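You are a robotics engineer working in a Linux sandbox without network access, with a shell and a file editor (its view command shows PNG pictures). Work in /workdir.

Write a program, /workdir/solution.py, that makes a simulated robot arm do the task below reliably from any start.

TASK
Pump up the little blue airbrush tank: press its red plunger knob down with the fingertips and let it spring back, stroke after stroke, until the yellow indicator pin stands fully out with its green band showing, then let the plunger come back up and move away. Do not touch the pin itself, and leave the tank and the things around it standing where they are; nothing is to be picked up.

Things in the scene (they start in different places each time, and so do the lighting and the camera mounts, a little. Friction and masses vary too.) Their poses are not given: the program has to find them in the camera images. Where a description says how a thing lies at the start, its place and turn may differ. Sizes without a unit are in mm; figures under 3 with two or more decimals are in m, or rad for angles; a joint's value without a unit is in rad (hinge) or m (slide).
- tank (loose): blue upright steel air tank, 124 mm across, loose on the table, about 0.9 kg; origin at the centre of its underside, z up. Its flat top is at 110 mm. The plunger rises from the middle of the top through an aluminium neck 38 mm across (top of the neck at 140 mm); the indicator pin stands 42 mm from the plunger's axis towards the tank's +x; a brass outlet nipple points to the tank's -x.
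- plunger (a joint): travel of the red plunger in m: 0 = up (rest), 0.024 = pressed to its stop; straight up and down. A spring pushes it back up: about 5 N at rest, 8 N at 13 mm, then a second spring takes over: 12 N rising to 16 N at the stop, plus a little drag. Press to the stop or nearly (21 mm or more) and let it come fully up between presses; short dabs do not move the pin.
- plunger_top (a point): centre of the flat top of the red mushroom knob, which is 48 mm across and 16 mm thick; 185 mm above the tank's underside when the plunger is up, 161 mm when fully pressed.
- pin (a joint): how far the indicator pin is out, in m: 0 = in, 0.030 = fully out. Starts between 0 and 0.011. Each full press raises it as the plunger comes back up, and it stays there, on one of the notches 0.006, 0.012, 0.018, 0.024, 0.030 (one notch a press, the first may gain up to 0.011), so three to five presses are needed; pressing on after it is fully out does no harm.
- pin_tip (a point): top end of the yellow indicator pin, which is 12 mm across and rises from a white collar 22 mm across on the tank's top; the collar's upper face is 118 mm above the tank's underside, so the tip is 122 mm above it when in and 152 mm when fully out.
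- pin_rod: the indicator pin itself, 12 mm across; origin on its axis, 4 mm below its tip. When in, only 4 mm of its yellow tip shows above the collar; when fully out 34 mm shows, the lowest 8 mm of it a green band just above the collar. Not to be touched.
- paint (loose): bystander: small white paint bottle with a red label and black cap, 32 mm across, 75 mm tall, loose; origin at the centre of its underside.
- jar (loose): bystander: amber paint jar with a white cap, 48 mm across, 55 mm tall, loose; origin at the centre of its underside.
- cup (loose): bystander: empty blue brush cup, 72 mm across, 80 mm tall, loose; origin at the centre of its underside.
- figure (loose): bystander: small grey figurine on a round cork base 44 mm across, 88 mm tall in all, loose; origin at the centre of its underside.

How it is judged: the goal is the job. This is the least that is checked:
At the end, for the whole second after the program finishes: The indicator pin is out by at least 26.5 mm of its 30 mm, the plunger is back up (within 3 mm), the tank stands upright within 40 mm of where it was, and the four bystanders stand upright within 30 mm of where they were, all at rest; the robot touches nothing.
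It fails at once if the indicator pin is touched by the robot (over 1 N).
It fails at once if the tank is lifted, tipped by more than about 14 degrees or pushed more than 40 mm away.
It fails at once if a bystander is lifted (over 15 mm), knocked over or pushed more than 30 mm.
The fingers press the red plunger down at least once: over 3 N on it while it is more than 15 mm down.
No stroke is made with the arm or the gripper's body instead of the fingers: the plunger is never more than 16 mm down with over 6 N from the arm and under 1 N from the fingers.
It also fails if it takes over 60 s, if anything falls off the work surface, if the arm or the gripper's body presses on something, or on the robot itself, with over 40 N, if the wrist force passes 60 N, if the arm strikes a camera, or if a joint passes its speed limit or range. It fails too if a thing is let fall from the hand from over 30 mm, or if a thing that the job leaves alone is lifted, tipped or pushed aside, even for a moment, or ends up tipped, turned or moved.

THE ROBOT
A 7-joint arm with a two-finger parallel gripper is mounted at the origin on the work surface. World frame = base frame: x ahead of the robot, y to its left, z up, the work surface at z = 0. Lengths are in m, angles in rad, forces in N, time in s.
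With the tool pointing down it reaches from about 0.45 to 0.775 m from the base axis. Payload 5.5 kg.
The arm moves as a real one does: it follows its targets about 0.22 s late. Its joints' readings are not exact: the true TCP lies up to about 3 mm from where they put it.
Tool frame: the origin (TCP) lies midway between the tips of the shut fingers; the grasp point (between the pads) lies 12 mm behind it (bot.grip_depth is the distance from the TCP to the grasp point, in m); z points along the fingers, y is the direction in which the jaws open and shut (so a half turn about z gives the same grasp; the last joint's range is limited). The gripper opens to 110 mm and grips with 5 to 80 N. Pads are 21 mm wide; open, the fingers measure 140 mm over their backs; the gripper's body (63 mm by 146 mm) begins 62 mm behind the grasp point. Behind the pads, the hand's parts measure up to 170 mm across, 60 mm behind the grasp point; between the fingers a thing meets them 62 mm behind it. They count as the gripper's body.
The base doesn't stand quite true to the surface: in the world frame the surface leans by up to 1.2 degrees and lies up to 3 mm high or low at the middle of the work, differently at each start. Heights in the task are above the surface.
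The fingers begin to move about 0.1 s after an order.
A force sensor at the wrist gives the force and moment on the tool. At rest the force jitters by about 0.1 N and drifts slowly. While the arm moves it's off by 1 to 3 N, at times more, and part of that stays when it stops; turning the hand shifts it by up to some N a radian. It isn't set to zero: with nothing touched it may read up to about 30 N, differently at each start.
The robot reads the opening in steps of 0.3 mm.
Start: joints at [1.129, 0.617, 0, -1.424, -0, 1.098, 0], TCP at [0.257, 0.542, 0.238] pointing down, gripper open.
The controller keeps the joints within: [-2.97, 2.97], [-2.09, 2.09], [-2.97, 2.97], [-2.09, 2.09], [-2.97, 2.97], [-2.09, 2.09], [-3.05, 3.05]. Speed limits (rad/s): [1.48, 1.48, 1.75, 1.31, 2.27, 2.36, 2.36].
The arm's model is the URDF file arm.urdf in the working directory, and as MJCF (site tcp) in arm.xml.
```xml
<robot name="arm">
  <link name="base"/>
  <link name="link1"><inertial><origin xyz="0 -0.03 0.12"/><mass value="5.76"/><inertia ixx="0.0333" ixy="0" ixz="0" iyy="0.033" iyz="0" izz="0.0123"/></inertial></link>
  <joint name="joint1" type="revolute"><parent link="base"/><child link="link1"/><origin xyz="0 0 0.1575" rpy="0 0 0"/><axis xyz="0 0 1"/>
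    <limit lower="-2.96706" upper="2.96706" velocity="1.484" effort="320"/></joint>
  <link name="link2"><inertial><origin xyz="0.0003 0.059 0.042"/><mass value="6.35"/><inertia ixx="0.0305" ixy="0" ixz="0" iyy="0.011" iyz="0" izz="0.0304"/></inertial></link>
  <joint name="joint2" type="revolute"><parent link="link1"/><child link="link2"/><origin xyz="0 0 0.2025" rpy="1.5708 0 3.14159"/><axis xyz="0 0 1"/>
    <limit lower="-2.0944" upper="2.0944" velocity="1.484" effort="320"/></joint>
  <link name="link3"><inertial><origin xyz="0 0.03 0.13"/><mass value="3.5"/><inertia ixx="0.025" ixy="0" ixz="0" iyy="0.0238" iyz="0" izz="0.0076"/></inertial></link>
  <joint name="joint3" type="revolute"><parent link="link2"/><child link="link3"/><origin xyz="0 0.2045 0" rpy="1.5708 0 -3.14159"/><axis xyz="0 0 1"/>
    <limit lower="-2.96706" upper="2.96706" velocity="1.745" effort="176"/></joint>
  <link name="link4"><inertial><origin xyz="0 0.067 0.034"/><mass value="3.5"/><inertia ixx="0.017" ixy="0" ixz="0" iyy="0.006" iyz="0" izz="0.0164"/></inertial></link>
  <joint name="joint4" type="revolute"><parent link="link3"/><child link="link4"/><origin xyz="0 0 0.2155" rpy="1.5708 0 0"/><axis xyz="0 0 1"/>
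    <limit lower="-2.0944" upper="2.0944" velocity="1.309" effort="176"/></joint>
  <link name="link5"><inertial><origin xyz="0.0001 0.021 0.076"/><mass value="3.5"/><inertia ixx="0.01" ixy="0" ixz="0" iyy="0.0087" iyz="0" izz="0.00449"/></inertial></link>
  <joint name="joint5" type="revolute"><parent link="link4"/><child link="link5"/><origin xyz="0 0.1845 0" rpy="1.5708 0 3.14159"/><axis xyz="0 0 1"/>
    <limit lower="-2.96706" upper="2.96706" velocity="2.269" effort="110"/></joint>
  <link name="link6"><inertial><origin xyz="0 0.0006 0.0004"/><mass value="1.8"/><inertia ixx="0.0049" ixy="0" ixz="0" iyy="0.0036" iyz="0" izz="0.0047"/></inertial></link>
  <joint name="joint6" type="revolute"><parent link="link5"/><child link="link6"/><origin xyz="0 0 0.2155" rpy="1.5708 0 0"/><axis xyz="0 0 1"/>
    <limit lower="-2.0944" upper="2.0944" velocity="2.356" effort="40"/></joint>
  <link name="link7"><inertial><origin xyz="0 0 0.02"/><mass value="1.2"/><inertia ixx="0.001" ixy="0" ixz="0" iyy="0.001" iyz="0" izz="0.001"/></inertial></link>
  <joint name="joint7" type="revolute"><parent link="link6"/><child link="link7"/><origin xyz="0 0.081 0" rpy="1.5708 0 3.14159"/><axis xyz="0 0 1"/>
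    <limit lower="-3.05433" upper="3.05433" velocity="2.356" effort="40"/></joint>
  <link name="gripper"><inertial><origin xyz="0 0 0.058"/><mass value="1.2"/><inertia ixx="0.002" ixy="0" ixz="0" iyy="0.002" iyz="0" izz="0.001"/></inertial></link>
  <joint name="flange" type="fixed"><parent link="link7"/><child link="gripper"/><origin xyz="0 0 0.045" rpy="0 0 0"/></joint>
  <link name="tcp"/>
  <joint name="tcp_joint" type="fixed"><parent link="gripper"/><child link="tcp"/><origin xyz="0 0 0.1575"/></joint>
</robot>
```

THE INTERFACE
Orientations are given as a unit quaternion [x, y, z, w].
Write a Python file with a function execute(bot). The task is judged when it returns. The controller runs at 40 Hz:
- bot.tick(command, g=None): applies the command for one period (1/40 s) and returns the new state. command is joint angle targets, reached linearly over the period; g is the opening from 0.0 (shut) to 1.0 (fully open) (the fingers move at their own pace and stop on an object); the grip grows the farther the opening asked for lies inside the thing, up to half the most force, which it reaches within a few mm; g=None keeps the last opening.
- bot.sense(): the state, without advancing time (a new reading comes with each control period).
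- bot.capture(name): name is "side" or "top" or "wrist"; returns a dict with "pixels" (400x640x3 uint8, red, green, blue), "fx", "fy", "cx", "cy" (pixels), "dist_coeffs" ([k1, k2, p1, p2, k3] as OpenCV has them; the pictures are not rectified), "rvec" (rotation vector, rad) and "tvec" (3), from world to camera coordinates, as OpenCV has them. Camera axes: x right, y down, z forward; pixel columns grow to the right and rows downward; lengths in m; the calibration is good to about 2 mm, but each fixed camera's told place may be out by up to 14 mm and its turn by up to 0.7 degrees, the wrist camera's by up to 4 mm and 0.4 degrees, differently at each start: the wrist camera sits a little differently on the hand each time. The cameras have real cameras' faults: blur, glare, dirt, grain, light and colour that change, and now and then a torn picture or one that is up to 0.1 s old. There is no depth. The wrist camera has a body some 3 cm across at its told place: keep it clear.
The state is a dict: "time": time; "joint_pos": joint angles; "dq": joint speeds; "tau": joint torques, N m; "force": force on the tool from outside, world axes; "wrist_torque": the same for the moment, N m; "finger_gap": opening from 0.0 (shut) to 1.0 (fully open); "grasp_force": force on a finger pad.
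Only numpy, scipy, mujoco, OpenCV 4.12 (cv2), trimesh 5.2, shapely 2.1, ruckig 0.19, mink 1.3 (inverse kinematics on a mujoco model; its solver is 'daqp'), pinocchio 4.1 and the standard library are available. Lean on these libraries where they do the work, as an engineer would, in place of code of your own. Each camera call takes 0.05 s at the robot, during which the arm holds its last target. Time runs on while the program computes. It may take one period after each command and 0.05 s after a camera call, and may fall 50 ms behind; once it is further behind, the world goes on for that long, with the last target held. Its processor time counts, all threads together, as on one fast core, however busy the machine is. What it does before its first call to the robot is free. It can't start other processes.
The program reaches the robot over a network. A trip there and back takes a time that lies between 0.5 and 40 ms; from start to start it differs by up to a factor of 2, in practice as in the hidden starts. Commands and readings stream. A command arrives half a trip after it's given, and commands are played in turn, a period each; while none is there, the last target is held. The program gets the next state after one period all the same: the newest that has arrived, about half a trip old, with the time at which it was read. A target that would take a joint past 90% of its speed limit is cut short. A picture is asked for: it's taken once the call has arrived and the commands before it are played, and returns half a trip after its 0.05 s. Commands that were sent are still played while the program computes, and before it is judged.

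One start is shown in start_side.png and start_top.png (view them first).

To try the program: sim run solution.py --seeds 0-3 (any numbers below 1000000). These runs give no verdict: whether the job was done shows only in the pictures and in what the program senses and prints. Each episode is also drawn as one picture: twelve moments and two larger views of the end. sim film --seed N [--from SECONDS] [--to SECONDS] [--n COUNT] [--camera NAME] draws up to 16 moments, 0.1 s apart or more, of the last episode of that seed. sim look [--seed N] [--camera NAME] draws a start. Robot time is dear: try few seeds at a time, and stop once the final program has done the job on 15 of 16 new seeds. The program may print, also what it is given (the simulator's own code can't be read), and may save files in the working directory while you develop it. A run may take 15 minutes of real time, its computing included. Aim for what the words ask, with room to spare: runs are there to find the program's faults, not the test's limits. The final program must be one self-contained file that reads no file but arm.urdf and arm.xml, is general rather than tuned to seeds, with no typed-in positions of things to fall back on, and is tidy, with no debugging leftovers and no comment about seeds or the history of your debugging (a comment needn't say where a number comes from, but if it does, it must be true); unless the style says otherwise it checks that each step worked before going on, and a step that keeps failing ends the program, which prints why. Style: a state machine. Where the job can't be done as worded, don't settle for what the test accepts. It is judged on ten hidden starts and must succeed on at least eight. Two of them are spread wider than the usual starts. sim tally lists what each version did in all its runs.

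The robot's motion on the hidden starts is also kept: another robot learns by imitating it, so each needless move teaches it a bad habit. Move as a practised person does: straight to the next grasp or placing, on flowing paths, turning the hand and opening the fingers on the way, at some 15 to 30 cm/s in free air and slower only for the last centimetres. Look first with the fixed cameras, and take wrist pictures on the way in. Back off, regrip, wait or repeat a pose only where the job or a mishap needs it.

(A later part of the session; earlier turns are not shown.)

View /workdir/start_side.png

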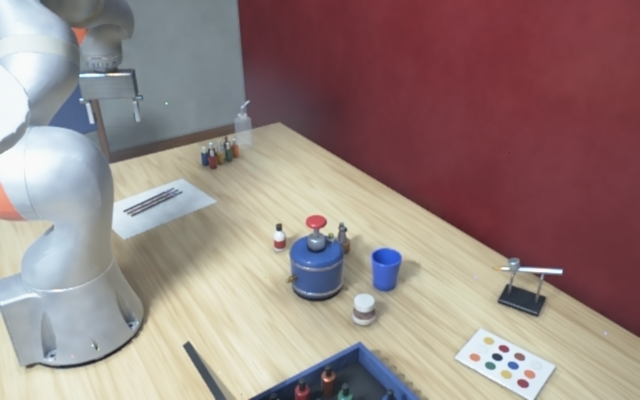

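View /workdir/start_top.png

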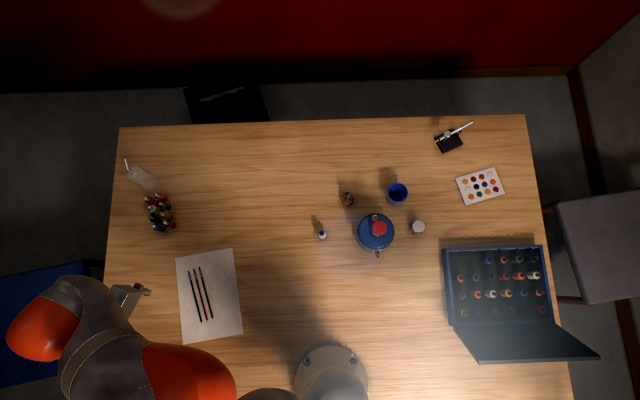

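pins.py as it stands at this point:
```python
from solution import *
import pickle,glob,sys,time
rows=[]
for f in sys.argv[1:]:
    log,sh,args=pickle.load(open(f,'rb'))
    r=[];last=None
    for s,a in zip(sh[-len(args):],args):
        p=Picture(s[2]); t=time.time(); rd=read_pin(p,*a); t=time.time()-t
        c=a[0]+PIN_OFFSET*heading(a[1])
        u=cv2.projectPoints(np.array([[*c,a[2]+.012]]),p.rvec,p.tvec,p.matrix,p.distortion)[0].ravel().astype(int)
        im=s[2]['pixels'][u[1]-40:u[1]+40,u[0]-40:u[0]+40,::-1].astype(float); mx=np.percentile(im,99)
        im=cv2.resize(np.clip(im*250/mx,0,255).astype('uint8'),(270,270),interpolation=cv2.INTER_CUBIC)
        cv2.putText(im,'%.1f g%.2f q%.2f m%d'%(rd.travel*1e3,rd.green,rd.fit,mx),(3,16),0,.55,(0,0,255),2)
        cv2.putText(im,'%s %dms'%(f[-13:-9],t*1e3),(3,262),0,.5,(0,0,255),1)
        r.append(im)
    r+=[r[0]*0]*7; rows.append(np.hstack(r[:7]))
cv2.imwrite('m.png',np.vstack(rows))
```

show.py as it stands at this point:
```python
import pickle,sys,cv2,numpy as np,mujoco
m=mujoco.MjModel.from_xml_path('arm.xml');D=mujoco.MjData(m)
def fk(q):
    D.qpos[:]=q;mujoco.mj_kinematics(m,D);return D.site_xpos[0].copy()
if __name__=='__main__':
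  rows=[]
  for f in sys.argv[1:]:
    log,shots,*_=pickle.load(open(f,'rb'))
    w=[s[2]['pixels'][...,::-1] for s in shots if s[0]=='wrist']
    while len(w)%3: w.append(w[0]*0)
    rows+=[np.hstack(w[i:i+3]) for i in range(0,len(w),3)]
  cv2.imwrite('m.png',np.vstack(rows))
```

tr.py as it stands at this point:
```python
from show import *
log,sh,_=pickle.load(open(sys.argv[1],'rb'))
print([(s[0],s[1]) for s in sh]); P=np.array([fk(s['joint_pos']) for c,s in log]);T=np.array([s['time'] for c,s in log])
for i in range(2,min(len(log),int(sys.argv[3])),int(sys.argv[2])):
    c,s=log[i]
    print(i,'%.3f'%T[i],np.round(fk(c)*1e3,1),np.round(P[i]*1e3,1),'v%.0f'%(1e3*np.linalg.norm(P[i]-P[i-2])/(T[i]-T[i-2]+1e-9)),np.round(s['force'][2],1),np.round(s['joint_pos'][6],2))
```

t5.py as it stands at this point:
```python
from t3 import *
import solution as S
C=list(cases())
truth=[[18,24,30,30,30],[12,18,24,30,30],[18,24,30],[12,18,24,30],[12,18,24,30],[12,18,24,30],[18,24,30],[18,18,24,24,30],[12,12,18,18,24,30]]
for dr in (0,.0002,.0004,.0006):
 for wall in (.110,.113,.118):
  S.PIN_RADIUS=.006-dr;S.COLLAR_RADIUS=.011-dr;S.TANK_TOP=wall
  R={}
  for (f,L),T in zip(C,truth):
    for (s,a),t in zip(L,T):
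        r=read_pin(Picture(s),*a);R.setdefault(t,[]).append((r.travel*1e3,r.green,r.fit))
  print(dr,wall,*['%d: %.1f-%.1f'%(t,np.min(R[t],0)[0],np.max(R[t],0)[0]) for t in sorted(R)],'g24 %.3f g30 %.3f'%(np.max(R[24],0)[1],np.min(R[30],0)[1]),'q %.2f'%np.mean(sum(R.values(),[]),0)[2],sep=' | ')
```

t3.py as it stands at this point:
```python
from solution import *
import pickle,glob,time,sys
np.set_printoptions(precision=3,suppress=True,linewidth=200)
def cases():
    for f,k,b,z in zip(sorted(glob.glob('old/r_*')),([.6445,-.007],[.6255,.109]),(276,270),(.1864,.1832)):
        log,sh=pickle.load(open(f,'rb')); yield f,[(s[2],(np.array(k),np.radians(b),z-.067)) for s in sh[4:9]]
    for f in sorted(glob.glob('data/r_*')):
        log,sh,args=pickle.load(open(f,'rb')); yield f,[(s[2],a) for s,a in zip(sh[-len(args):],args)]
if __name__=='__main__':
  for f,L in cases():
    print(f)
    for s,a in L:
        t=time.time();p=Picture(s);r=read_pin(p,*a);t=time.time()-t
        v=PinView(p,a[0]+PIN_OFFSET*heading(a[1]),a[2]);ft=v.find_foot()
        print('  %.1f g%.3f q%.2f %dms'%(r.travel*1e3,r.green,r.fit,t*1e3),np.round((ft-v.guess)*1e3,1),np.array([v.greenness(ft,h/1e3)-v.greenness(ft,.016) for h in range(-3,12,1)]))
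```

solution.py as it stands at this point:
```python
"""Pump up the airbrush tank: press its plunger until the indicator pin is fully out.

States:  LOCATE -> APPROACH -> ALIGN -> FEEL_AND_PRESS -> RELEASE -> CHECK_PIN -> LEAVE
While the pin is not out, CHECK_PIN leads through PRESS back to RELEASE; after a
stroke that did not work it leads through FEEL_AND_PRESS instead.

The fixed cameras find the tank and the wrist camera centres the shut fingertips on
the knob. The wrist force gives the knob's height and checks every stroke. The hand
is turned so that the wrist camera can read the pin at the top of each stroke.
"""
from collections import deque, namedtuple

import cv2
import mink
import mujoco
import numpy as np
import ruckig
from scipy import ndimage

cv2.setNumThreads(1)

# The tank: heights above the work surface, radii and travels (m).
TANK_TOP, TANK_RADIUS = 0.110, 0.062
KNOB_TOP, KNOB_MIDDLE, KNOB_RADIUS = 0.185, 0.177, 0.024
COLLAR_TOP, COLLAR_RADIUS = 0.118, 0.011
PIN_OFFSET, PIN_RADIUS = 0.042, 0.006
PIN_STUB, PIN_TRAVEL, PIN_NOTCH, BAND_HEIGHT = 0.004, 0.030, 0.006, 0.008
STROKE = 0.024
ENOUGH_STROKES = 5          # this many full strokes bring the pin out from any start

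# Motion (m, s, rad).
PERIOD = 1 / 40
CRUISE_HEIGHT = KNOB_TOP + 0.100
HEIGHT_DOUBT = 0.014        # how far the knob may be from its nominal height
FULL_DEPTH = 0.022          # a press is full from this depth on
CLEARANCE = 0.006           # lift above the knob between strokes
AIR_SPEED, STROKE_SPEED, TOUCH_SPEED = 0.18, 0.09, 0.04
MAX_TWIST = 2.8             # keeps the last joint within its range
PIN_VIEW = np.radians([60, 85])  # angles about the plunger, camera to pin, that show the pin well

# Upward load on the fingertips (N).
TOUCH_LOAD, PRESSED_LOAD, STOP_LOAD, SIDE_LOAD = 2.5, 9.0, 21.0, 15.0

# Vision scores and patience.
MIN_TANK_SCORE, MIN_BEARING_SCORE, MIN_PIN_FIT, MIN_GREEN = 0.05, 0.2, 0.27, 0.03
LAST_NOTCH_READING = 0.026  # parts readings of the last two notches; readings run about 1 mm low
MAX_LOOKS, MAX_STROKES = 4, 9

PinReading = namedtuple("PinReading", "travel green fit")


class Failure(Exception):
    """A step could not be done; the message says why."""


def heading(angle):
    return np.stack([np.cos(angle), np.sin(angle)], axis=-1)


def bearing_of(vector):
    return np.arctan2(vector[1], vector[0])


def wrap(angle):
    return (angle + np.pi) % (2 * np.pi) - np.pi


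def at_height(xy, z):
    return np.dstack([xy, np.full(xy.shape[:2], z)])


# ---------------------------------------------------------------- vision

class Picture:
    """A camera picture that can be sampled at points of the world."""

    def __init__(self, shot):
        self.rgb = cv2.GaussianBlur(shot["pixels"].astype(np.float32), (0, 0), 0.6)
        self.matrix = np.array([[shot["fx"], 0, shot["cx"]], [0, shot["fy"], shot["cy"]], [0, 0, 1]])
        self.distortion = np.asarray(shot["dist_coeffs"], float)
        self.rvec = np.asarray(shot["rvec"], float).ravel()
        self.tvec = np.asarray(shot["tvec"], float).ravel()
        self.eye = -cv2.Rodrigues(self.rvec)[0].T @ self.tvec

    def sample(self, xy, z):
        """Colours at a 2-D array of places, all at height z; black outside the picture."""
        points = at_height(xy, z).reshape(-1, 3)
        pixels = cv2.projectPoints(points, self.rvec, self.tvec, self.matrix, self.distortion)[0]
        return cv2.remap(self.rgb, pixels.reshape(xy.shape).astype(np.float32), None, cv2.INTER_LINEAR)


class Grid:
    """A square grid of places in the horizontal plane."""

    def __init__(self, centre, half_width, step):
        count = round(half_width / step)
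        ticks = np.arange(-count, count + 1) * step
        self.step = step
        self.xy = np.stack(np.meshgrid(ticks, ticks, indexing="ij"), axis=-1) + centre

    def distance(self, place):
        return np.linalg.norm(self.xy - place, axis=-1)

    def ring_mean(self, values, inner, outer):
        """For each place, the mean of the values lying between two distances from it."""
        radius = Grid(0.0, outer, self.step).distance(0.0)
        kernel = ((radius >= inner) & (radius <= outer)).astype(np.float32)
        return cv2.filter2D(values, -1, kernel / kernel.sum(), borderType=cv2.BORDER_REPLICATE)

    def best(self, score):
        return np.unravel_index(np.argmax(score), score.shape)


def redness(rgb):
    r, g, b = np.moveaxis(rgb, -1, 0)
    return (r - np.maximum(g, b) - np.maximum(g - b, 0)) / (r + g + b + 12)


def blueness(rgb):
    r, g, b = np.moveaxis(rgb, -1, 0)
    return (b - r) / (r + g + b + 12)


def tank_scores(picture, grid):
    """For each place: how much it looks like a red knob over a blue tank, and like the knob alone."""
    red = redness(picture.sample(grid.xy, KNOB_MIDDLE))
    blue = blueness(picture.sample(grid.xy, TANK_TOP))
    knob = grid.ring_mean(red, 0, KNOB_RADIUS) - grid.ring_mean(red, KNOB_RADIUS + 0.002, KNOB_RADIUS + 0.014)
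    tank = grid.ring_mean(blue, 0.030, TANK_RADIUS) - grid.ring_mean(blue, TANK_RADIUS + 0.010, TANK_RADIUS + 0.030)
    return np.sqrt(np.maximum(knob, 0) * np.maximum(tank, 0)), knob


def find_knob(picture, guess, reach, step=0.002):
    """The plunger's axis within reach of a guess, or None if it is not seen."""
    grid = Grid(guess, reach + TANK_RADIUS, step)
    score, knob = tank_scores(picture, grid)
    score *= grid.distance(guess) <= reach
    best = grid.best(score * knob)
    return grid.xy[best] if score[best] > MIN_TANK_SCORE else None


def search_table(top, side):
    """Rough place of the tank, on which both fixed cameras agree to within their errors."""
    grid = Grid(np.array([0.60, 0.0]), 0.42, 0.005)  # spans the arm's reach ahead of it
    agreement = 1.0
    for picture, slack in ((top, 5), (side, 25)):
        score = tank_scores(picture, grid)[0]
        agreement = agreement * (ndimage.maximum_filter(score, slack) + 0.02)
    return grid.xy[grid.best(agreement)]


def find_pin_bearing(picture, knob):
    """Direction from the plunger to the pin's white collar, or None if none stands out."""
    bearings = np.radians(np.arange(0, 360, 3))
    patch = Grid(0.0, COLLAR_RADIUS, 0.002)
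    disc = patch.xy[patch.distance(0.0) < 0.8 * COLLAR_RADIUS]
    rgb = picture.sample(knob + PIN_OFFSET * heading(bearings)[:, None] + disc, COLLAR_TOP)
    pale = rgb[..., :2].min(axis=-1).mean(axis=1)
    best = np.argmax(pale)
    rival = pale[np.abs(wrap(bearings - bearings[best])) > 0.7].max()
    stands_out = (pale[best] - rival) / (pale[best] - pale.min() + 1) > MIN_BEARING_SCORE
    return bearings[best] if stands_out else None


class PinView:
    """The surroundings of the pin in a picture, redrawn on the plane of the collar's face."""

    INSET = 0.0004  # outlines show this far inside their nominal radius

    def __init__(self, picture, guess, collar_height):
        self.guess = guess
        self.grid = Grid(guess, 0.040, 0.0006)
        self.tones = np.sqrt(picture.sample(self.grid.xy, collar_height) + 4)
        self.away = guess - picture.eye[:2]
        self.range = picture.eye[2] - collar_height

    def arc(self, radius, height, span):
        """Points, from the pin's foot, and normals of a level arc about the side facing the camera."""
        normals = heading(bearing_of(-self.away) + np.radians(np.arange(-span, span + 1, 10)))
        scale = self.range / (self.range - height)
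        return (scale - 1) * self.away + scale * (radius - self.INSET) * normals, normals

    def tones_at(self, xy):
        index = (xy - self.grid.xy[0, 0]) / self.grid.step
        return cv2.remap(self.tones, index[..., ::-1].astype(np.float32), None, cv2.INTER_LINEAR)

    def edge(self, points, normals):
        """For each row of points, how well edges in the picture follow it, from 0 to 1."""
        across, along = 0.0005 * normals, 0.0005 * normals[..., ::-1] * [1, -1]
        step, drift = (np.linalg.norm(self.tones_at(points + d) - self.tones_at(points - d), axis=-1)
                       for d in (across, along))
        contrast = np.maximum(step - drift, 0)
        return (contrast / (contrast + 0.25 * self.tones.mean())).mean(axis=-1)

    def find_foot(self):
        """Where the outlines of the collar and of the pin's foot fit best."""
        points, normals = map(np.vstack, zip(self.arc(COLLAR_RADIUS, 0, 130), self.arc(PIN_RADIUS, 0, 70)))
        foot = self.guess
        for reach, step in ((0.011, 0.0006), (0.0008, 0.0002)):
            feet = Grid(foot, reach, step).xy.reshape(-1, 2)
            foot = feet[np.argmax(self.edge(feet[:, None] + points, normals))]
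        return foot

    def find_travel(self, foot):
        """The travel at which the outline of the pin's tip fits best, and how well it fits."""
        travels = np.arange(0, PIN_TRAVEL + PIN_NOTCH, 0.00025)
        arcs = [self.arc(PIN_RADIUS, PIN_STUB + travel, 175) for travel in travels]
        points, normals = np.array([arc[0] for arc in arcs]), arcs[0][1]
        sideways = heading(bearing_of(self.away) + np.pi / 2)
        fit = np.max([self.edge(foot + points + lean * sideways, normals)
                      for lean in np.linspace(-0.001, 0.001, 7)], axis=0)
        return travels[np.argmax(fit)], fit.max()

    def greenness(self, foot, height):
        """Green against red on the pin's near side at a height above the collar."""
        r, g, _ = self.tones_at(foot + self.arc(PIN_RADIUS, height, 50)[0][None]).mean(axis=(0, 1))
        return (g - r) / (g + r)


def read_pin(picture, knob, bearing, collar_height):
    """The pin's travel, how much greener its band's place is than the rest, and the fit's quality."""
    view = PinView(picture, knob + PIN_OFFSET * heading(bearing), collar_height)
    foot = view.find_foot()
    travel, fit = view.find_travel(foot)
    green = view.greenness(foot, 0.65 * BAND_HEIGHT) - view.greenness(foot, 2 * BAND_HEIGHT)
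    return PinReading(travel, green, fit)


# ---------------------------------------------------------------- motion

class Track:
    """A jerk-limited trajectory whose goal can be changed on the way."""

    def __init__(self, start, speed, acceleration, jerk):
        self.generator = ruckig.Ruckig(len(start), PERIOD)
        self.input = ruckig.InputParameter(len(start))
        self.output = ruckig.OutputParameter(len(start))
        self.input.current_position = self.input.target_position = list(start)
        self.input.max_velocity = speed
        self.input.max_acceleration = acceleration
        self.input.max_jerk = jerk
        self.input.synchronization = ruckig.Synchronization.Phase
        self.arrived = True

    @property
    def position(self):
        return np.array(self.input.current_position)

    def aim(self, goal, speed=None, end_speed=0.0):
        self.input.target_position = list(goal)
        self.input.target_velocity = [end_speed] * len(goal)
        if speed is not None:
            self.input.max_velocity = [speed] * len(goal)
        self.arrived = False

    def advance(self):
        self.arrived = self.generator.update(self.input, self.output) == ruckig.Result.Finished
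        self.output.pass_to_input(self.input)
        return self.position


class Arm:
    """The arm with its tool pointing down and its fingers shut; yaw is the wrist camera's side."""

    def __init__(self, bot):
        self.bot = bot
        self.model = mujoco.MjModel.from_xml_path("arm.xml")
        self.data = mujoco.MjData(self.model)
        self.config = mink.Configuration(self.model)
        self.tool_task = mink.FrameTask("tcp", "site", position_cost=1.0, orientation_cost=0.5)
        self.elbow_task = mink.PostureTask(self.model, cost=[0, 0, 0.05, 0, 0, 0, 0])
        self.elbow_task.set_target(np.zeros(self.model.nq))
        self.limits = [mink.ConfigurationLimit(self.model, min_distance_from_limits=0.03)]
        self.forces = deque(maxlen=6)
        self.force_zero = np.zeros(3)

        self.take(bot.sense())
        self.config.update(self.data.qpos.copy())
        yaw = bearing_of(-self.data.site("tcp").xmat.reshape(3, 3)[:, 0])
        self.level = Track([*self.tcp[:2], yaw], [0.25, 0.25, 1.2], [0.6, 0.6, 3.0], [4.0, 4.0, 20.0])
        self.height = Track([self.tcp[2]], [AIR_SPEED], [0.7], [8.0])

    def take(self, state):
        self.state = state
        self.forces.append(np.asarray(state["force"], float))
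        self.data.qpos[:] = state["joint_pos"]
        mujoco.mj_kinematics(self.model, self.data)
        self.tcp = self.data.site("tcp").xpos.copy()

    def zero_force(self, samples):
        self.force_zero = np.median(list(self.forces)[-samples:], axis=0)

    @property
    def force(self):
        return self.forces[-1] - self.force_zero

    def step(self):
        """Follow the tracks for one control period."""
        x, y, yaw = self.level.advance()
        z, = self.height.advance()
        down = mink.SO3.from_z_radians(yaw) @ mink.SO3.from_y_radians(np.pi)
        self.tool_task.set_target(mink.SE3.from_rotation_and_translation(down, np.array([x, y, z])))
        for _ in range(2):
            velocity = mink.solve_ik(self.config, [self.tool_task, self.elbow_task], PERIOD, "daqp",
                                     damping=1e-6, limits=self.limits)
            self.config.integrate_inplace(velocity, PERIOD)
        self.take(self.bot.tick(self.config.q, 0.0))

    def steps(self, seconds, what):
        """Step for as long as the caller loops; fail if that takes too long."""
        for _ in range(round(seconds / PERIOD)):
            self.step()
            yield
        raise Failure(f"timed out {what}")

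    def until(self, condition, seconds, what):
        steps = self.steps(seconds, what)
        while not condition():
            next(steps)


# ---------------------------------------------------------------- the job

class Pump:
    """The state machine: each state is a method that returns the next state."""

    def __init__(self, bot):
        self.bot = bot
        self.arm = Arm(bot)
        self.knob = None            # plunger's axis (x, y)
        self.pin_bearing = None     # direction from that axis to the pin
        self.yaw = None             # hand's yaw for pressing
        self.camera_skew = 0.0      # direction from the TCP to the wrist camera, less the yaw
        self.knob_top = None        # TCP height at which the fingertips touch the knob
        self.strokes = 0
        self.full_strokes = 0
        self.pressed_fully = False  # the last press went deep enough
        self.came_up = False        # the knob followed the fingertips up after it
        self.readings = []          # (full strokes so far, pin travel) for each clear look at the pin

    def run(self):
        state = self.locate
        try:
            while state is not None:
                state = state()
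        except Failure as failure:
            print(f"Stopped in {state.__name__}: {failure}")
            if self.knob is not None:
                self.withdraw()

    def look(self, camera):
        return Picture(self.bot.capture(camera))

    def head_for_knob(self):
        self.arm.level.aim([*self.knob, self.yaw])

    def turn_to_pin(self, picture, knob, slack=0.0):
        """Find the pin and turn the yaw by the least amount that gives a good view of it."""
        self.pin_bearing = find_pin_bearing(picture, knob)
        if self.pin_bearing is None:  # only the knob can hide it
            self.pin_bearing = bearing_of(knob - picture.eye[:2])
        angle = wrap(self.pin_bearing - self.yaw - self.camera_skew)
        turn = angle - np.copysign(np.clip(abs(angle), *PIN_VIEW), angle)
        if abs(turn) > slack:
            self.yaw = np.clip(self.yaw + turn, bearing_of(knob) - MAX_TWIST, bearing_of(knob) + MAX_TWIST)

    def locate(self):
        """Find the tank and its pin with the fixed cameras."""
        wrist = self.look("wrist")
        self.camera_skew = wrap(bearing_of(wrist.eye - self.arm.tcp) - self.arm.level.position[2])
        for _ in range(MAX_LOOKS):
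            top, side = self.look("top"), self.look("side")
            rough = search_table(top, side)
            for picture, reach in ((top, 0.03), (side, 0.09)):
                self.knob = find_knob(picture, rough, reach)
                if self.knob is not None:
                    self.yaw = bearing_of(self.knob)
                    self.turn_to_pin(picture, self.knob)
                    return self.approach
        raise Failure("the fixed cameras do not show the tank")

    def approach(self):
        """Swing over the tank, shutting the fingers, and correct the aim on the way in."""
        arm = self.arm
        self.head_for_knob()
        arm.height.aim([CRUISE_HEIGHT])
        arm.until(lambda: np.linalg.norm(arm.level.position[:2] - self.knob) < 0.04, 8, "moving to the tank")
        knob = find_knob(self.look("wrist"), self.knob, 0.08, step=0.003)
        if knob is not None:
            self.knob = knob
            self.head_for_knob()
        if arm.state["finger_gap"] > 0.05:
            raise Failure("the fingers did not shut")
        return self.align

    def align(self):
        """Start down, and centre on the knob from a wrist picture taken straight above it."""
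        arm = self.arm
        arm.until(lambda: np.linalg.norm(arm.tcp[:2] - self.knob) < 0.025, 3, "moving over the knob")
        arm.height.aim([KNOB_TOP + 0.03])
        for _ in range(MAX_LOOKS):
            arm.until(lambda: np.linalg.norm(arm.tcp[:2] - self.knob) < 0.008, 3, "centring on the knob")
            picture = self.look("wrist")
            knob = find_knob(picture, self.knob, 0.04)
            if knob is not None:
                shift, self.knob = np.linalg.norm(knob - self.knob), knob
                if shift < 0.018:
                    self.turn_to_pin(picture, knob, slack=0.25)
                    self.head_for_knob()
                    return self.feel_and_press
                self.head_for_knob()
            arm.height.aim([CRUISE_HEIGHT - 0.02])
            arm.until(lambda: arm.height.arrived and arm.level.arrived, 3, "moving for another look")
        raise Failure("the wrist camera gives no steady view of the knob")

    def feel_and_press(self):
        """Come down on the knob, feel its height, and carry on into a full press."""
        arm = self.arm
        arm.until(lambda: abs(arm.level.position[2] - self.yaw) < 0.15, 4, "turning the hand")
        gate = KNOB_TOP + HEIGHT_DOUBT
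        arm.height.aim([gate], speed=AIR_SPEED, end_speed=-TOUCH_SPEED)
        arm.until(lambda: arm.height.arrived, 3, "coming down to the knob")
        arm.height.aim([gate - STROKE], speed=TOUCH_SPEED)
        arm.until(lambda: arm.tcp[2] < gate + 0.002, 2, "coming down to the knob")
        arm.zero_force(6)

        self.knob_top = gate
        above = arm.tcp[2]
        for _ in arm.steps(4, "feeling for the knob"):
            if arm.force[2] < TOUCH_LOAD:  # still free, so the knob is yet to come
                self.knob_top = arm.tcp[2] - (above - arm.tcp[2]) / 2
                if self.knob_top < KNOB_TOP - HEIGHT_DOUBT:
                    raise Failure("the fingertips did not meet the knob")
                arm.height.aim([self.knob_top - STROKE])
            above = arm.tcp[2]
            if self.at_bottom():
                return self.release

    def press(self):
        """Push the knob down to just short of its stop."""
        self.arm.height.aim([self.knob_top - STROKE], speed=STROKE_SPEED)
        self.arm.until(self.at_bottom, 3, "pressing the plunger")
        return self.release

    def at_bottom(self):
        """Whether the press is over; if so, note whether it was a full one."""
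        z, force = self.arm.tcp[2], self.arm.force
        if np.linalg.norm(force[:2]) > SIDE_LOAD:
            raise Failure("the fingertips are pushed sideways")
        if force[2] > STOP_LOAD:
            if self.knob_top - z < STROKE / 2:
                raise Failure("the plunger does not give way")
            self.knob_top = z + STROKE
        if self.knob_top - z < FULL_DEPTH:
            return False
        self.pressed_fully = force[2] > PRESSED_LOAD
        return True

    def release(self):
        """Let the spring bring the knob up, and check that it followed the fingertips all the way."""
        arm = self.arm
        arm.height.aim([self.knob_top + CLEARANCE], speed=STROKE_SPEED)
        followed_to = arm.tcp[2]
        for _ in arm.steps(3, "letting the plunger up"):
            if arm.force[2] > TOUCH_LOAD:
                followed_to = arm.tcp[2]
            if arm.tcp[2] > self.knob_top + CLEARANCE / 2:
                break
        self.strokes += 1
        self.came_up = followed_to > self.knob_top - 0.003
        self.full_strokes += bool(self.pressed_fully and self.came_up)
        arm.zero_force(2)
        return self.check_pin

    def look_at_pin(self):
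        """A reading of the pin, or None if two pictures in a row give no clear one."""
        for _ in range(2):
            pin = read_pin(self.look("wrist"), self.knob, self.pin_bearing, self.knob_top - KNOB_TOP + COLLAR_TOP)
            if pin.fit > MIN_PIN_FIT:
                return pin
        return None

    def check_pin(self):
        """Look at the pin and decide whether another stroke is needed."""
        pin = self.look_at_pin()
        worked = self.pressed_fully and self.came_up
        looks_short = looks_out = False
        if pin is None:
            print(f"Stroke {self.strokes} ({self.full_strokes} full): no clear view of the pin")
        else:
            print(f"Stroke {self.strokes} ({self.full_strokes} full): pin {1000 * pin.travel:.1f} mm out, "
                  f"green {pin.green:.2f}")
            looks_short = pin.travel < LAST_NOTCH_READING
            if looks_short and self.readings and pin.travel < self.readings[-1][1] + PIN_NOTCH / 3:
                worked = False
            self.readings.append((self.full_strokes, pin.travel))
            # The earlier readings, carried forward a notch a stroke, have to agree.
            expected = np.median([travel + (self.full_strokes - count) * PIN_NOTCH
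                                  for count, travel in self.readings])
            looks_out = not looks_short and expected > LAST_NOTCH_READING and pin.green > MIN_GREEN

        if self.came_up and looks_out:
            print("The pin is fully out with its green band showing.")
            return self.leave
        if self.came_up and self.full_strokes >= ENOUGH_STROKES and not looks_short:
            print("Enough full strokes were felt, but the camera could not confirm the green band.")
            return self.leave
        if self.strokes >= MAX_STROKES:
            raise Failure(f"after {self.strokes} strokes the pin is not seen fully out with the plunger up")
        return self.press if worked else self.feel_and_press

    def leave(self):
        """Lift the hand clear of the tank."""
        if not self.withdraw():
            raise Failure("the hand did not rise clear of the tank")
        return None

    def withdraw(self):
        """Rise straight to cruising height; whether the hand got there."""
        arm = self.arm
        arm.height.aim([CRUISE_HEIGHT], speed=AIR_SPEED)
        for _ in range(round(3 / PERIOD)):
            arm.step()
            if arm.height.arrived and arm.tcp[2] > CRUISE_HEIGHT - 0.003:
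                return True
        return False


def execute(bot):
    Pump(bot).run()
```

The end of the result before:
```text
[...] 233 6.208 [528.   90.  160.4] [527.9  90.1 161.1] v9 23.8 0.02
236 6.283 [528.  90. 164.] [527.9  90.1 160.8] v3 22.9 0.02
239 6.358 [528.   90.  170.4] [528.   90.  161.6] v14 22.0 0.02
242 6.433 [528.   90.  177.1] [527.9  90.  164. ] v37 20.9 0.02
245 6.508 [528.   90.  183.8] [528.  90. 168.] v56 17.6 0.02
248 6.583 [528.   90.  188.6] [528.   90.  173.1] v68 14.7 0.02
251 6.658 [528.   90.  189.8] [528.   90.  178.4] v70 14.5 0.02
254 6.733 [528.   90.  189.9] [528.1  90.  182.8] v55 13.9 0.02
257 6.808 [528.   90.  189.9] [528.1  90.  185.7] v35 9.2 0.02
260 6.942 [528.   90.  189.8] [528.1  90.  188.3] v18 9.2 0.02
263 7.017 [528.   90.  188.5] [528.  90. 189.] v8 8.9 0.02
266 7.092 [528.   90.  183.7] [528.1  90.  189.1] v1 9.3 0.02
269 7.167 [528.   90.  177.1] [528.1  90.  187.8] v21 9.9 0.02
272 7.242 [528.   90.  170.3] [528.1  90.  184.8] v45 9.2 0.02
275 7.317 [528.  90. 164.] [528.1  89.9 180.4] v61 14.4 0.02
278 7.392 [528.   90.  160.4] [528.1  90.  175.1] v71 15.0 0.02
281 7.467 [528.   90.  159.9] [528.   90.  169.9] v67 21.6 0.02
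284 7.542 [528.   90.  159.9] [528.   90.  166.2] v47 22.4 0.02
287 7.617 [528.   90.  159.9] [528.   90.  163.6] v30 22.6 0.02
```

```bash
cd /workdir; python3 - <<'E'
s=open('solution.py').read()
def rep(a,b):
    global s
    assert s.count(a)==1,a
    s=s.replace(a,b)
a=s.index("    def approach(self)");b=s.index("    def feel_and_press")
s=s[:a]+'''    def distance_to_knob(self):
        return np.linalg.norm(self.arm.tcp[:2] - self.knob)

    def approach(self):
        """Swing over the tank, turning the hand and shutting the fingers on the way."""
        arm = self.arm
        self.head_for_knob()
        arm.height.aim([CRUISE_HEIGHT])
        arm.until(lambda: self.distance_to_knob() < 0.03, 8, "moving to the tank")
        if arm.state["finger_gap"] > 0.05:
            raise Failure("the fingers did not shut")
        return self.align

    def align(self):
        """Start down, and centre on the knob from a wrist picture taken just above it."""
        arm = self.arm
        arm.height.aim([LOOK_HEIGHT])
        for _ in range(MAX_LOOKS):
            arm.until(lambda: self.distance_to_knob() < 0.008, 3, "centring on the knob")
            picture = self.look("wrist")
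            knob = find_knob(picture, self.knob, 0.08)
            if knob is None:
                continue
            shift, self.knob = np.linalg.norm(knob - self.knob), knob
            if shift < MAX_SHIFT:
                self.turn_to_pin(picture, knob, slack=0.25)
                self.head_for_knob()
                return self.feel_and_press
            self.head_for_knob()
        raise Failure("the wrist camera gives no steady view of the knob")

'''+s[b:]
rep('''HEIGHT_DOUBT =''','''LOOK_HEIGHT = KNOB_TOP + 0.065  # lowest at which the fingers hide none of the knob
MAX_SHIFT = 0.028           # a larger correction of the aim is checked with another picture
HEIGHT_DOUBT =''')
rep('''        arm.until(lambda: abs(arm.level.position[2] - self.yaw) < 0.15, 4, "turning the hand")''','''        arm.until(lambda: abs(arm.level.position[2] - self.yaw) < 0.25, 4, "turning the hand")''')
rep("def find_knob(picture, guess, reach, step=0.002)","def find_knob(picture, guess, reach)")
rep("reach + TANK_RADIUS, step)","reach + TANK_RADIUS, 0.002)")
rep("0.05, 0.2, 0.27, 0.03","0.05, 0.2, 0.33, 0.03")
rep("LAST_NOTCH_READING = 0.026  # parts readings of the last two notches; readings run about 1 mm low","READS_SHORT, READS_OUT = 0.025, 0.026  # both between the last two notches; readings run about 1 mm low")
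rep("pin.travel < LAST_NOTCH_READING","pin.travel < READS_SHORT")
rep("not looks_short and expected > LAST_NOTCH_READING and","min(pin.travel, expected) > READS_OUT and")
open('solution.py','w').write(s)
E
mkdir -p old2; mv data/r_* old2/; cat solution.py rec.py > dev.py; sim run dev.py --seeds 20-25; python3 pins.py data/r_*
```

View /workdir/m.png

```text
seed 20: ran (13.26 s)
  peaks (forces smoothed over 0.04 s; joint_speed as a share of its limit): {'wrist_N': 14.65, 'joint_speed': 0.39}
  printed:
    Stroke 1 (1 full): pin 11.8 mm out, green 0.02
    Stroke 2 (2 full): pin 16.8 mm out, green 0.03
    Stroke 3 (3 full): pin 22.8 mm out, green 0.06
    Stroke 4 (4 full): pin 27.5 mm out, green 0.21
    The pin is fully out with its green band showing.
    data/r_1799216253258136031.pkl
seed 21: ran (12.52 s)
  peaks (forces smoothed over 0.04 s; joint_speed as a share of its limit): {'wrist_N': 15.84, 'joint_speed': 0.5}
  printed:
    Stroke 1 (1 full): pin 11.5 mm out, green 0.01
    Stroke 2 (2 full): pin 17.0 mm out, green 0.01
    Stroke 3 (3 full): pin 22.8 mm out, green 0.01
    Stroke 4 (4 full): pin 27.2 mm out, green 0.13
    The pin is fully out with its green band showing.
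    data/r_1799216252176443900.pkl
seed 22: ran (15.1 s)
  peaks (forces smoothed over 0.04 s; joint_speed as a share of its limit): {'wrist_N': 15.58, 'joint_speed': 0.57}
  printed:
    Stroke 1 (1 full): pin 6.5 mm out, green -0.03
    Stroke 2 (2 full): pin 11.8 mm out, green -0.06
    Stroke 3 (3 full): pin 17.2 mm out, green 0.04
    Stroke 4 (4 full): pin 22.2 mm out, green 0.06
    Stroke 5 (5 full): pin 27.8 mm out, green 0.19
    The pin is fully out with its green band showing.
    data/r_1799216259065729117.pkl
seed 23: ran (12.33 s)
  peaks (forces smoothed over 0.04 s; joint_speed as a share of its limit): {'wrist_N': 15.22, 'joint_speed': 0.4}
  printed:
    Stroke 1 (1 full): pin 12.0 mm out, green -0.01
    Stroke 2 (2 full): pin 17.8 mm out, green 0.01
    Stroke 3 (3 full): pin 24.2 mm out, green 0.01
    Stroke 4 (4 full): pin 29.0 mm out, green 0.04
    The pin is fully out with its green band showing.
    data/r_1799216252292297802.pkl
seed 24: ran (13.27 s)
  peaks (forces smoothed over 0.04 s; joint_speed as a share of its limit): {'wrist_N': 15.15, 'joint_speed': 0.39}
  printed:
    Stroke 1 (1 full): pin 11.0 mm out, green 0.01
    Stroke 2 (2 full): pin 17.0 mm out, green 0.01
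    Stroke 3 (3 full): pin 24.0 mm out, green 0.02
    Stroke 4 (4 full): pin 29.0 mm out, green 0.08
    The pin is fully out with its green band showing.
    data/r_1799216293141413415.pkl
seed 25: ran (13.5 s)
  peaks (forces smoothed over 0.04 s; joint_speed as a share of its limit): {'wrist_N': 15.95, 'joint_speed': 0.42}
  printed:
    Stroke 1 (1 full): pin 11.2 mm out, green -0.02
    Stroke 2 (2 full): pin 17.0 mm out, green 0.03
    Stroke 3 (3 full): pin 23.0 mm out, green 0.03
    Stroke 4 (4 full): pin 27.8 mm out, green 0.11
    The pin is fully out with its green band showing.
    data/r_1799216294994415084.pkl
seed 20 drawn, picture: /workdir/pics/film_18_20.png
seed 21 drawn, picture: /workdir/pics/film_18_21.png
seed 22 drawn, picture: /workdir/pics/film_18_22.png
seed 23 drawn, picture: /workdir/pics/film_18_23.png
seed 24 drawn, picture: /workdir/pics/film_18_24.png
seed 25 drawn, picture: /workdir/pics/film_18_25.png
6 run
```

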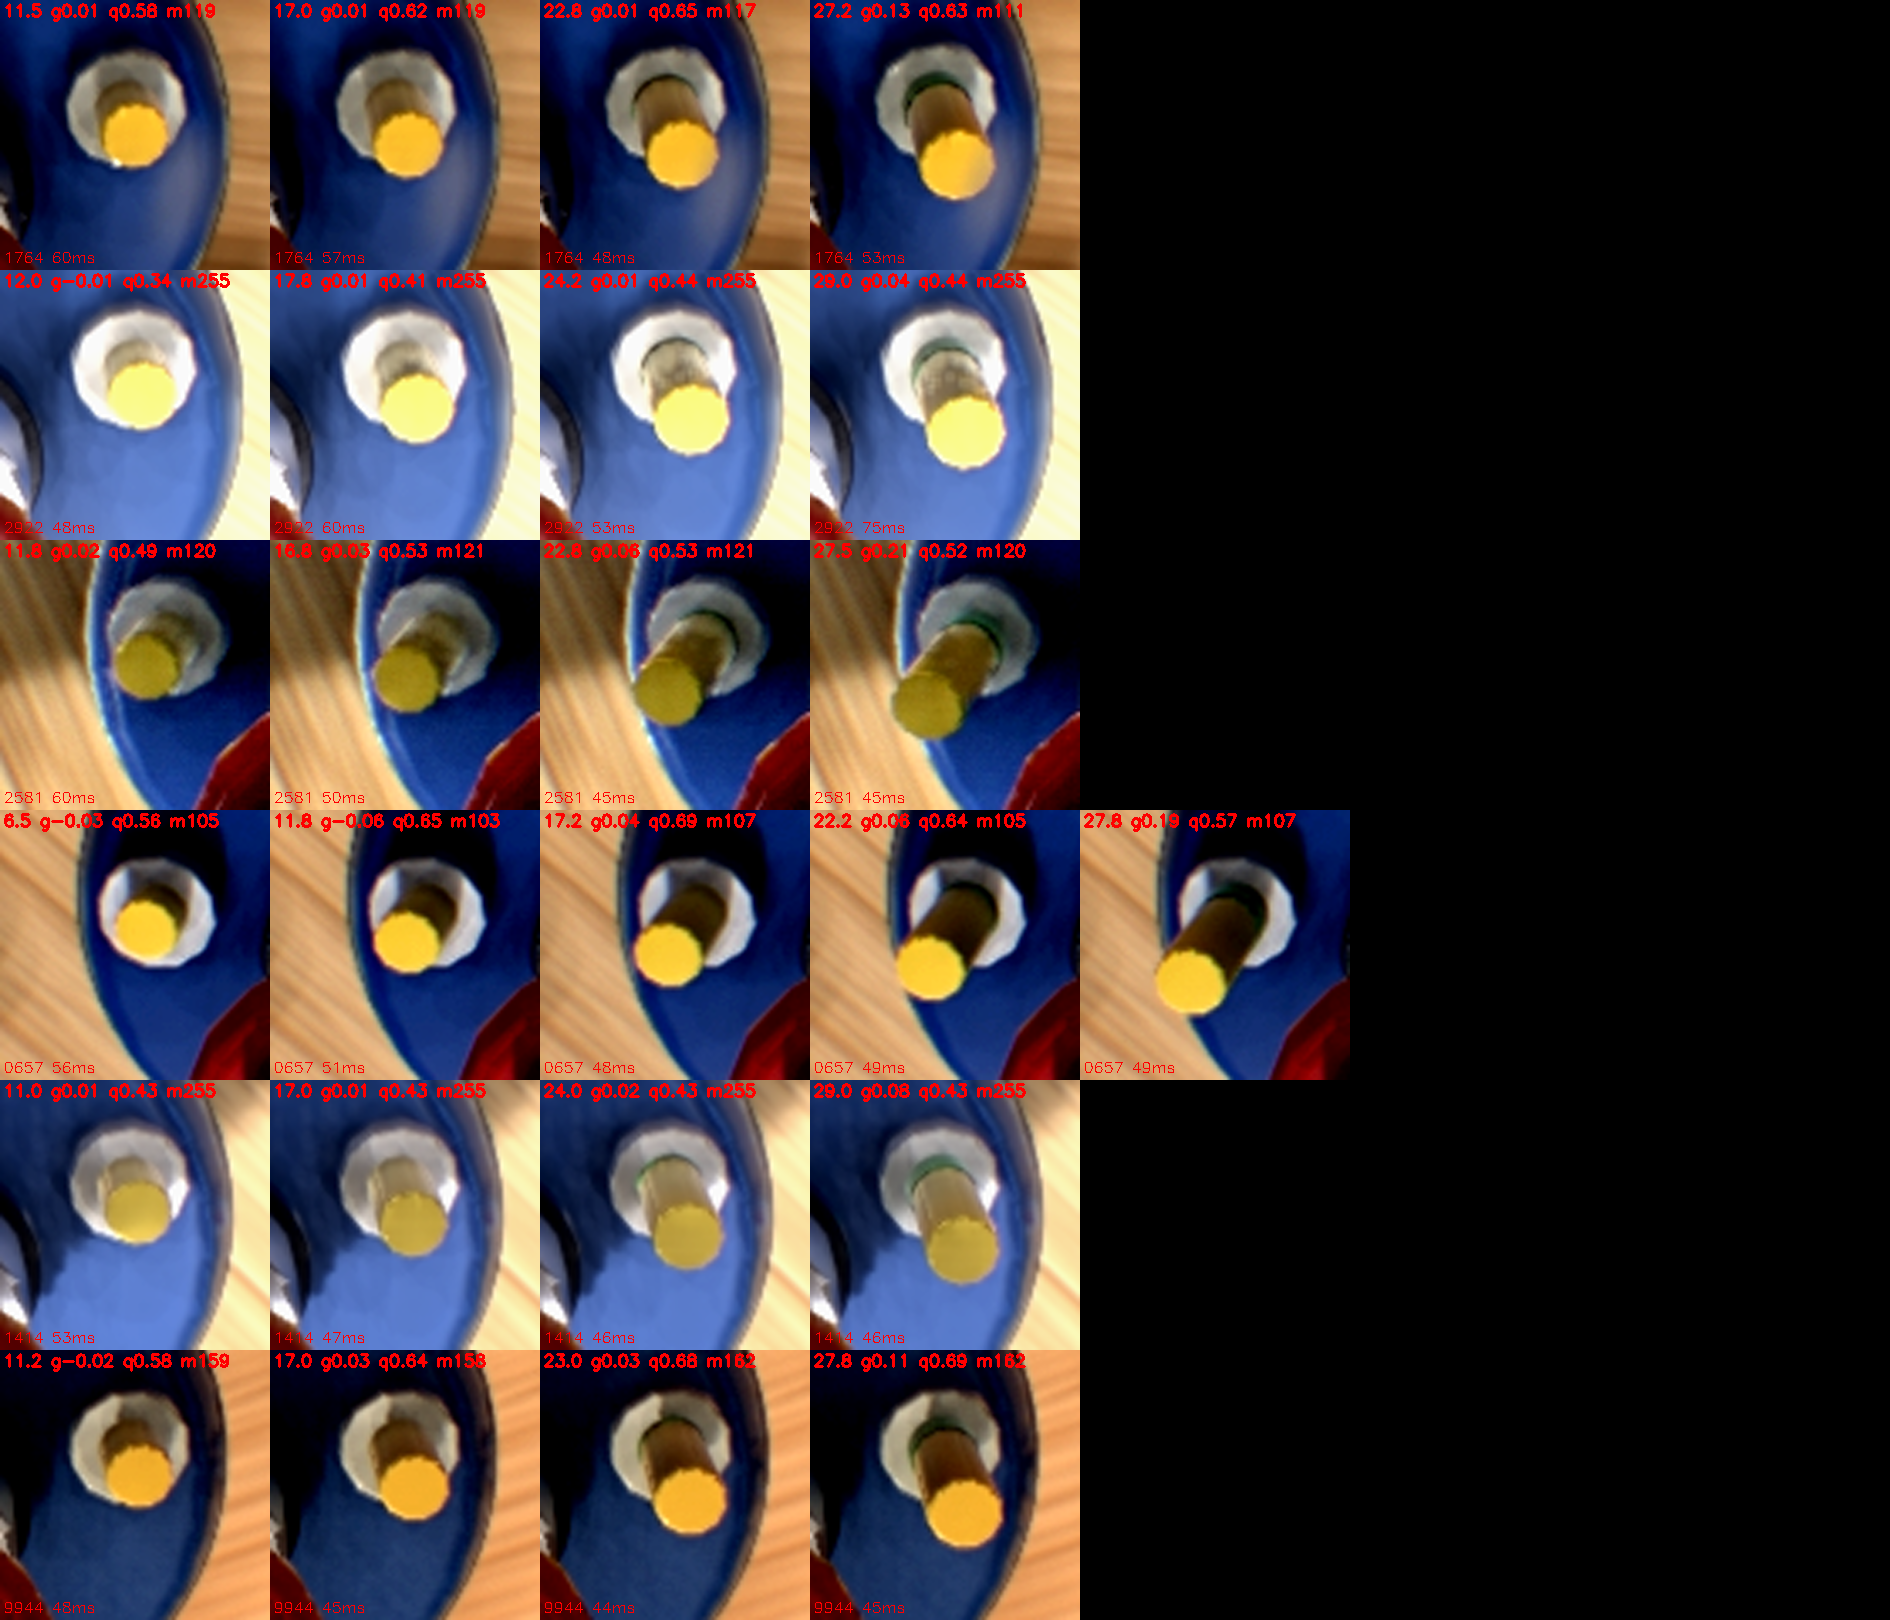

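```bash
cd /workdir; sed -i "s#glob.glob('data/r_\*')#glob.glob('old2/r_*')+glob.glob('data/r_*'),key=lambda f:f[5:]#" t3.py; cat > t5.py <<'E'
from t3 import *
import solution as S
C=list(cases())
truth=[[18,24,30,30,30],[12,18,24,30,30],[18,24,30],[12,18,24,30],[12,18,24,30],[12,18,24,30],[18,24,30],[18,18,24,24,30],[12,12,18,18,24,30]]+[[6,12,18,24,30][-len(L):] for f,L in C[9:]]
src=open('solution.py').read()
for cs,ps,inset in ((130,70,4),(130,0,4),(130,0,2),(110,0,4),(150,0,3),(130,40,4),(130,100,4)):
  G={};exec(src.replace('0, 130)','0, %d)'%cs).replace('0, 70)','0, %d)'%ps).replace('INSET = 0.0004','INSET = 0.000%d'%inset),G)
  R={};M={}
  for (f,L),T in zip(C,truth):
    h=[]
    for (s,a),t in zip(L,T):
        r=G['read_pin'](Picture(s),*a);R.setdefault(t,[]).append((r.travel*1e3,r.green,r.fit));h.append(r.travel*1e3-t);M.setdefault(t,[]).append(np.median(h)+t)
  print(cs,ps,inset,*['%d: %.1f-%.1f'%(t,np.min(R[t],0)[0],np.max(R[t],0)[0]) for t in sorted(R)],'med24 %.1f med30 %.1f'%(max(M[24]),min(M[30])),'g24 %.3f g30 %.3f'%(np.max(R[24],0)[1],np.min(R[30],0)[1]),sep=' | ')
E
python3 t5.py
cat > ctr.py <<'E'
from solution import *
from show import *
for f in sys.argv[1:]:
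    log,sh,args=pickle.load(open(f,'rb'))
    top,side=Picture(sh[1][2]),Picture(sh[2][2]);k0=find_knob(top,search_table(top,side),.03);b0=find_pin_bearing(top,k0) if k0 is not None else None
    k,b,z=args[0]; i=sh[3][1]
    T=np.array([s['time'] for c,s in log]);P=np.array([fk(s['joint_pos']) for c,s in log]);F=np.array([s['force'] for c,s in log])
    j=np.argmax(P[:,2]<z+.067)
    # tank shift: collar position first vs last look
    ft=[]
    for s,a in ((sh[-len(args)],args[0]),(sh[-1],args[-1])):
        v=PinView(Picture(s[2]),a[0]+PIN_OFFSET*heading(a[1]),a[2]);ft.append(v.find_foot()); 
    print(f[-13:-9],'knob',k.round(3),'top err',None if k0 is None else ((k0-k)*1e3).round(),'bearing',None if b0 is None else round(np.degrees(b0)),round(np.degrees(b)),'looks',len(sh)-3-len(args),'z@look %.3f'%P[i,2],'xy err@touch %.1f'%(1e3*np.linalg.norm(P[j,:2]-k)),'t %.1f'%T[j],'top %.1f depth %.1f'%((z+.067)*1e3,(z+.067-P[:,2].min())*1e3),'collar off',((ft[0]-v.guess)*1e3).round(1),'moved %.1f'%(1e3*np.linalg.norm(ft[1]-ft[0])),'side %.1f'%np.linalg.norm(F[j:,:2]-F[j-3,:2],axis=1).max(),'q7 %.2f'%log[-1][0][6])
E
python3 ctr.py data/r_*; python3 tr.py data/r_1799216259065729117.pkl 4 190 | tail -32
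```

```text
130 | 70 | 4 | 6: 6.5-6.5 | 12: 10.0-12.2 | 18: 14.8-18.0 | 24: 20.8-24.2 | 30: 26.2-29.8 | med24 24.2 med30 26.8 | g24 0.063 g30 0.039
130 | 0 | 4 | 6: 6.2-6.2 | 12: 10.5-12.0 | 18: 14.8-18.2 | 24: 20.8-24.0 | 30: 26.5-29.8 | med24 24.0 med30 26.8 | g24 0.061 g30 0.038
130 | 0 | 2 | 6: 6.8-6.8 | 12: 10.0-11.8 | 18: 15.2-18.0 | 24: 20.8-24.0 | 30: 26.5-29.8 | med24 23.9 med30 26.8 | g24 0.061 g30 0.040
110 | 0 | 4 | 6: 6.5-6.5 | 12: 10.5-14.8 | 18: 15.2-20.0 | 24: 21.2-24.5 | 30: 27.0-30.5 | med24 26.0 med30 27.2 | g24 0.061 g30 0.041
150 | 0 | 3 | 6: 6.2-6.2 | 12: 10.0-11.8 | 18: 14.5-18.0 | 24: 21.0-23.8 | 30: 26.5-29.8 | med24 23.8 med30 26.8 | g24 0.061 g30 0.040
130 | 40 | 4 | 6: 6.5-6.5 | 12: 10.0-11.8 | 18: 14.8-18.2 | 24: 20.8-24.2 | 30: 26.5-29.8 | med24 24.2 med30 26.8 | g24 0.061 g30 0.041
130 | 100 | 4 | 6: 6.5-6.5 | 12: 10.5-12.2 | 18: 14.8-18.0 | 24: 20.8-24.5 | 30: 26.0-30.0 | med24 24.2 med30 26.8 | g24 0.063 g30 0.041
1764 knob [0.678 0.077] top err [12.  8.] bearing 297 297 looks 1 z@look 0.282 xy err@touch 0.1 t 3.9 top 183.5 depth 22.9 collar off [1.6 1.2] moved 1.0 side 5.6 q7 -0.01
2922 knob [0.618 0.127] top err [  4. -12.] bearing 327 327 looks 1 z@look 0.282 xy err@touch 0.0 t 3.7 top 185.6 depth 22.9 collar off [3.2 2. ] moved 0.2 side 4.3 q7 -0.42
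2581 knob [ 0.6   -0.091] top err [  2. -12.] bearing 150 153 looks 1 z@look 0.283 xy err@touch 0.1 t 4.6 top 186.9 depth 22.9 collar off [3.4 2.6] moved 0.2 side 3.3 q7 -1.44
0657 knob [ 0.699 -0.127] top err [-6. -8.] bearing 123 129 looks 1 z@look 0.282 xy err@touch 0.0 t 4.8 top 182.9 depth 22.9 collar off [2.2 1. ] moved 0.0 side 6.3 q7 -1.00
1414 knob [ 0.595 -0.107] top err [-12.  12.] bearing 336 339 looks 1 z@look 0.282 xy err@touch 0.0 t 4.6 top 183.9 depth 23.0 collar off [1.2 1.8] moved 0.2 side 5.5 q7 -0.96
9944 knob [ 0.607 -0.201] top err [-14.  -4.] bearing 270 264 looks 1 z@look 0.282 xy err@touch 0.0 t 5.0 top 185.6 depth 23.0 collar off [ 3.2 -1. ] moved 0.4 side 6.7 q7 0.01
62 1.742 [464.6 219.5 285. ] [430.9 275.1 285. ] v297 -19.8 -0.44
66 1.842 [480.7 194.5 285. ] [446.9 250.2 285. ] v295 -19.9 -0.48
70 1.942 [496.8 169.5 285. ] [463.  225.3 285. ] v296 -20.1 -0.53
74 2.042 [512.9 144.5 285. ] [479.1 200.4 285. ] v296 -20.3 -0.58
78 2.142 [529.  119.5 285. ] [495.1 175.4 285. ] v296 -19.8 -0.62
82 2.242 [545.1  94.5 285. ] [511.2 150.5 285.1] v297 -20.5 -0.66
86 2.342 [561.2  69.5 285. ] [527.3 125.6 285.2] v296 -19.6 -0.7
90 2.442 [577.3  44.5 285. ] [543.4 100.6 285.1] v296 -19.7 -0.74
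94 2.542 [593.5  19.5 285. ] [559.6  75.6 285.2] v297 -18.4 -0.78
98 2.642 [609.6  -5.5 285. ] [575.7  50.6 285.3] v298 -21.3 -0.82
102 2.742 [625.7 -30.5 285. ] [591.9  25.6 285.3] v297 -20.6 -0.85
106 2.842 [641.8 -55.5 285. ] [6.081e+02 6.000e-01 2.854e+02] v298 -20.1 -0.88
110 2.942 [657.8 -80.3 285. ] [624.3 -24.5 285.4] v299 -19.2 -0.91
114 3.042 [ 672.1 -102.5  285. ] [640.4 -49.4 285.5] v296 -20.6 -0.93
118 3.142 [ 682.7 -119.1  285. ] [655.7 -73.3 285.5] v278 -20.6 -0.96
122 3.242 [ 689.6 -129.6  285. ] [668.9 -94.4 285.4] v237 -20.1 -0.98
126 3.342 [ 692.6 -134.3  285. ] [ 679.1 -111.   285.3] v180 -20.2 -0.99
130 3.442 [ 693.  -135.   283.7] [ 685.8 -122.4  285.2] v117 -20.1 -1.0
134 3.542 [ 693.  -135.   276.2] [ 689.5 -129.   284.4] v64 -18.9 -1.01
138 3.700 [ 693.5 -134.3  262.1] [ 692.  -133.3  279.4] v44 -19.3 -1.01
142 3.800 [ 696.  -131.   244.2] [ 692.9 -133.9  272.1] v86 -19.0 -1.01
146 3.900 [ 698.5 -127.7  226.2] [ 694.4 -132.9  260.2] v131 -18.8 -1.01
150 4.000 [ 699.  -127.   210.7] [ 696.3 -130.7  245.2] v157 -18.9 -1.0
154 4.100 [ 699.  -127.   201.9] [ 697.8 -129.   229.6] v155 -19.9 -1.0
158 4.200 [ 699.  -127.   197.5] [ 698.5 -128.   216.5] v121 -20.5 -1.0
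162 4.300 [ 699.  -127.   193.5] [ 698.8 -127.4  207.2] v85 -20.3 -1.0
166 4.400 [ 699.  -127.   189.5] [ 698.9 -127.2  200.6] v61 -20.3 -1.0
170 4.500 [ 699.  -127.   185.5] [ 699.  -127.1  195.3] v51 -19.9 -1.0
174 4.600 [ 699.  -127.   181.5] [ 699.  -127.   190.7] v44 -19.8 -1.0
178 4.700 [ 699.  -127.   177.5] [ 699.  -127.   186.5] v42 -19.7 -1.0
182 4.800 [ 699.  -127.   173.5] [ 699.  -127.   182.4] v41 -15.4 -1.0
186 4.900 [ 699.  -127.   169.5] [ 699.  -127.   178.6] v38 -14.1 -1.0
```

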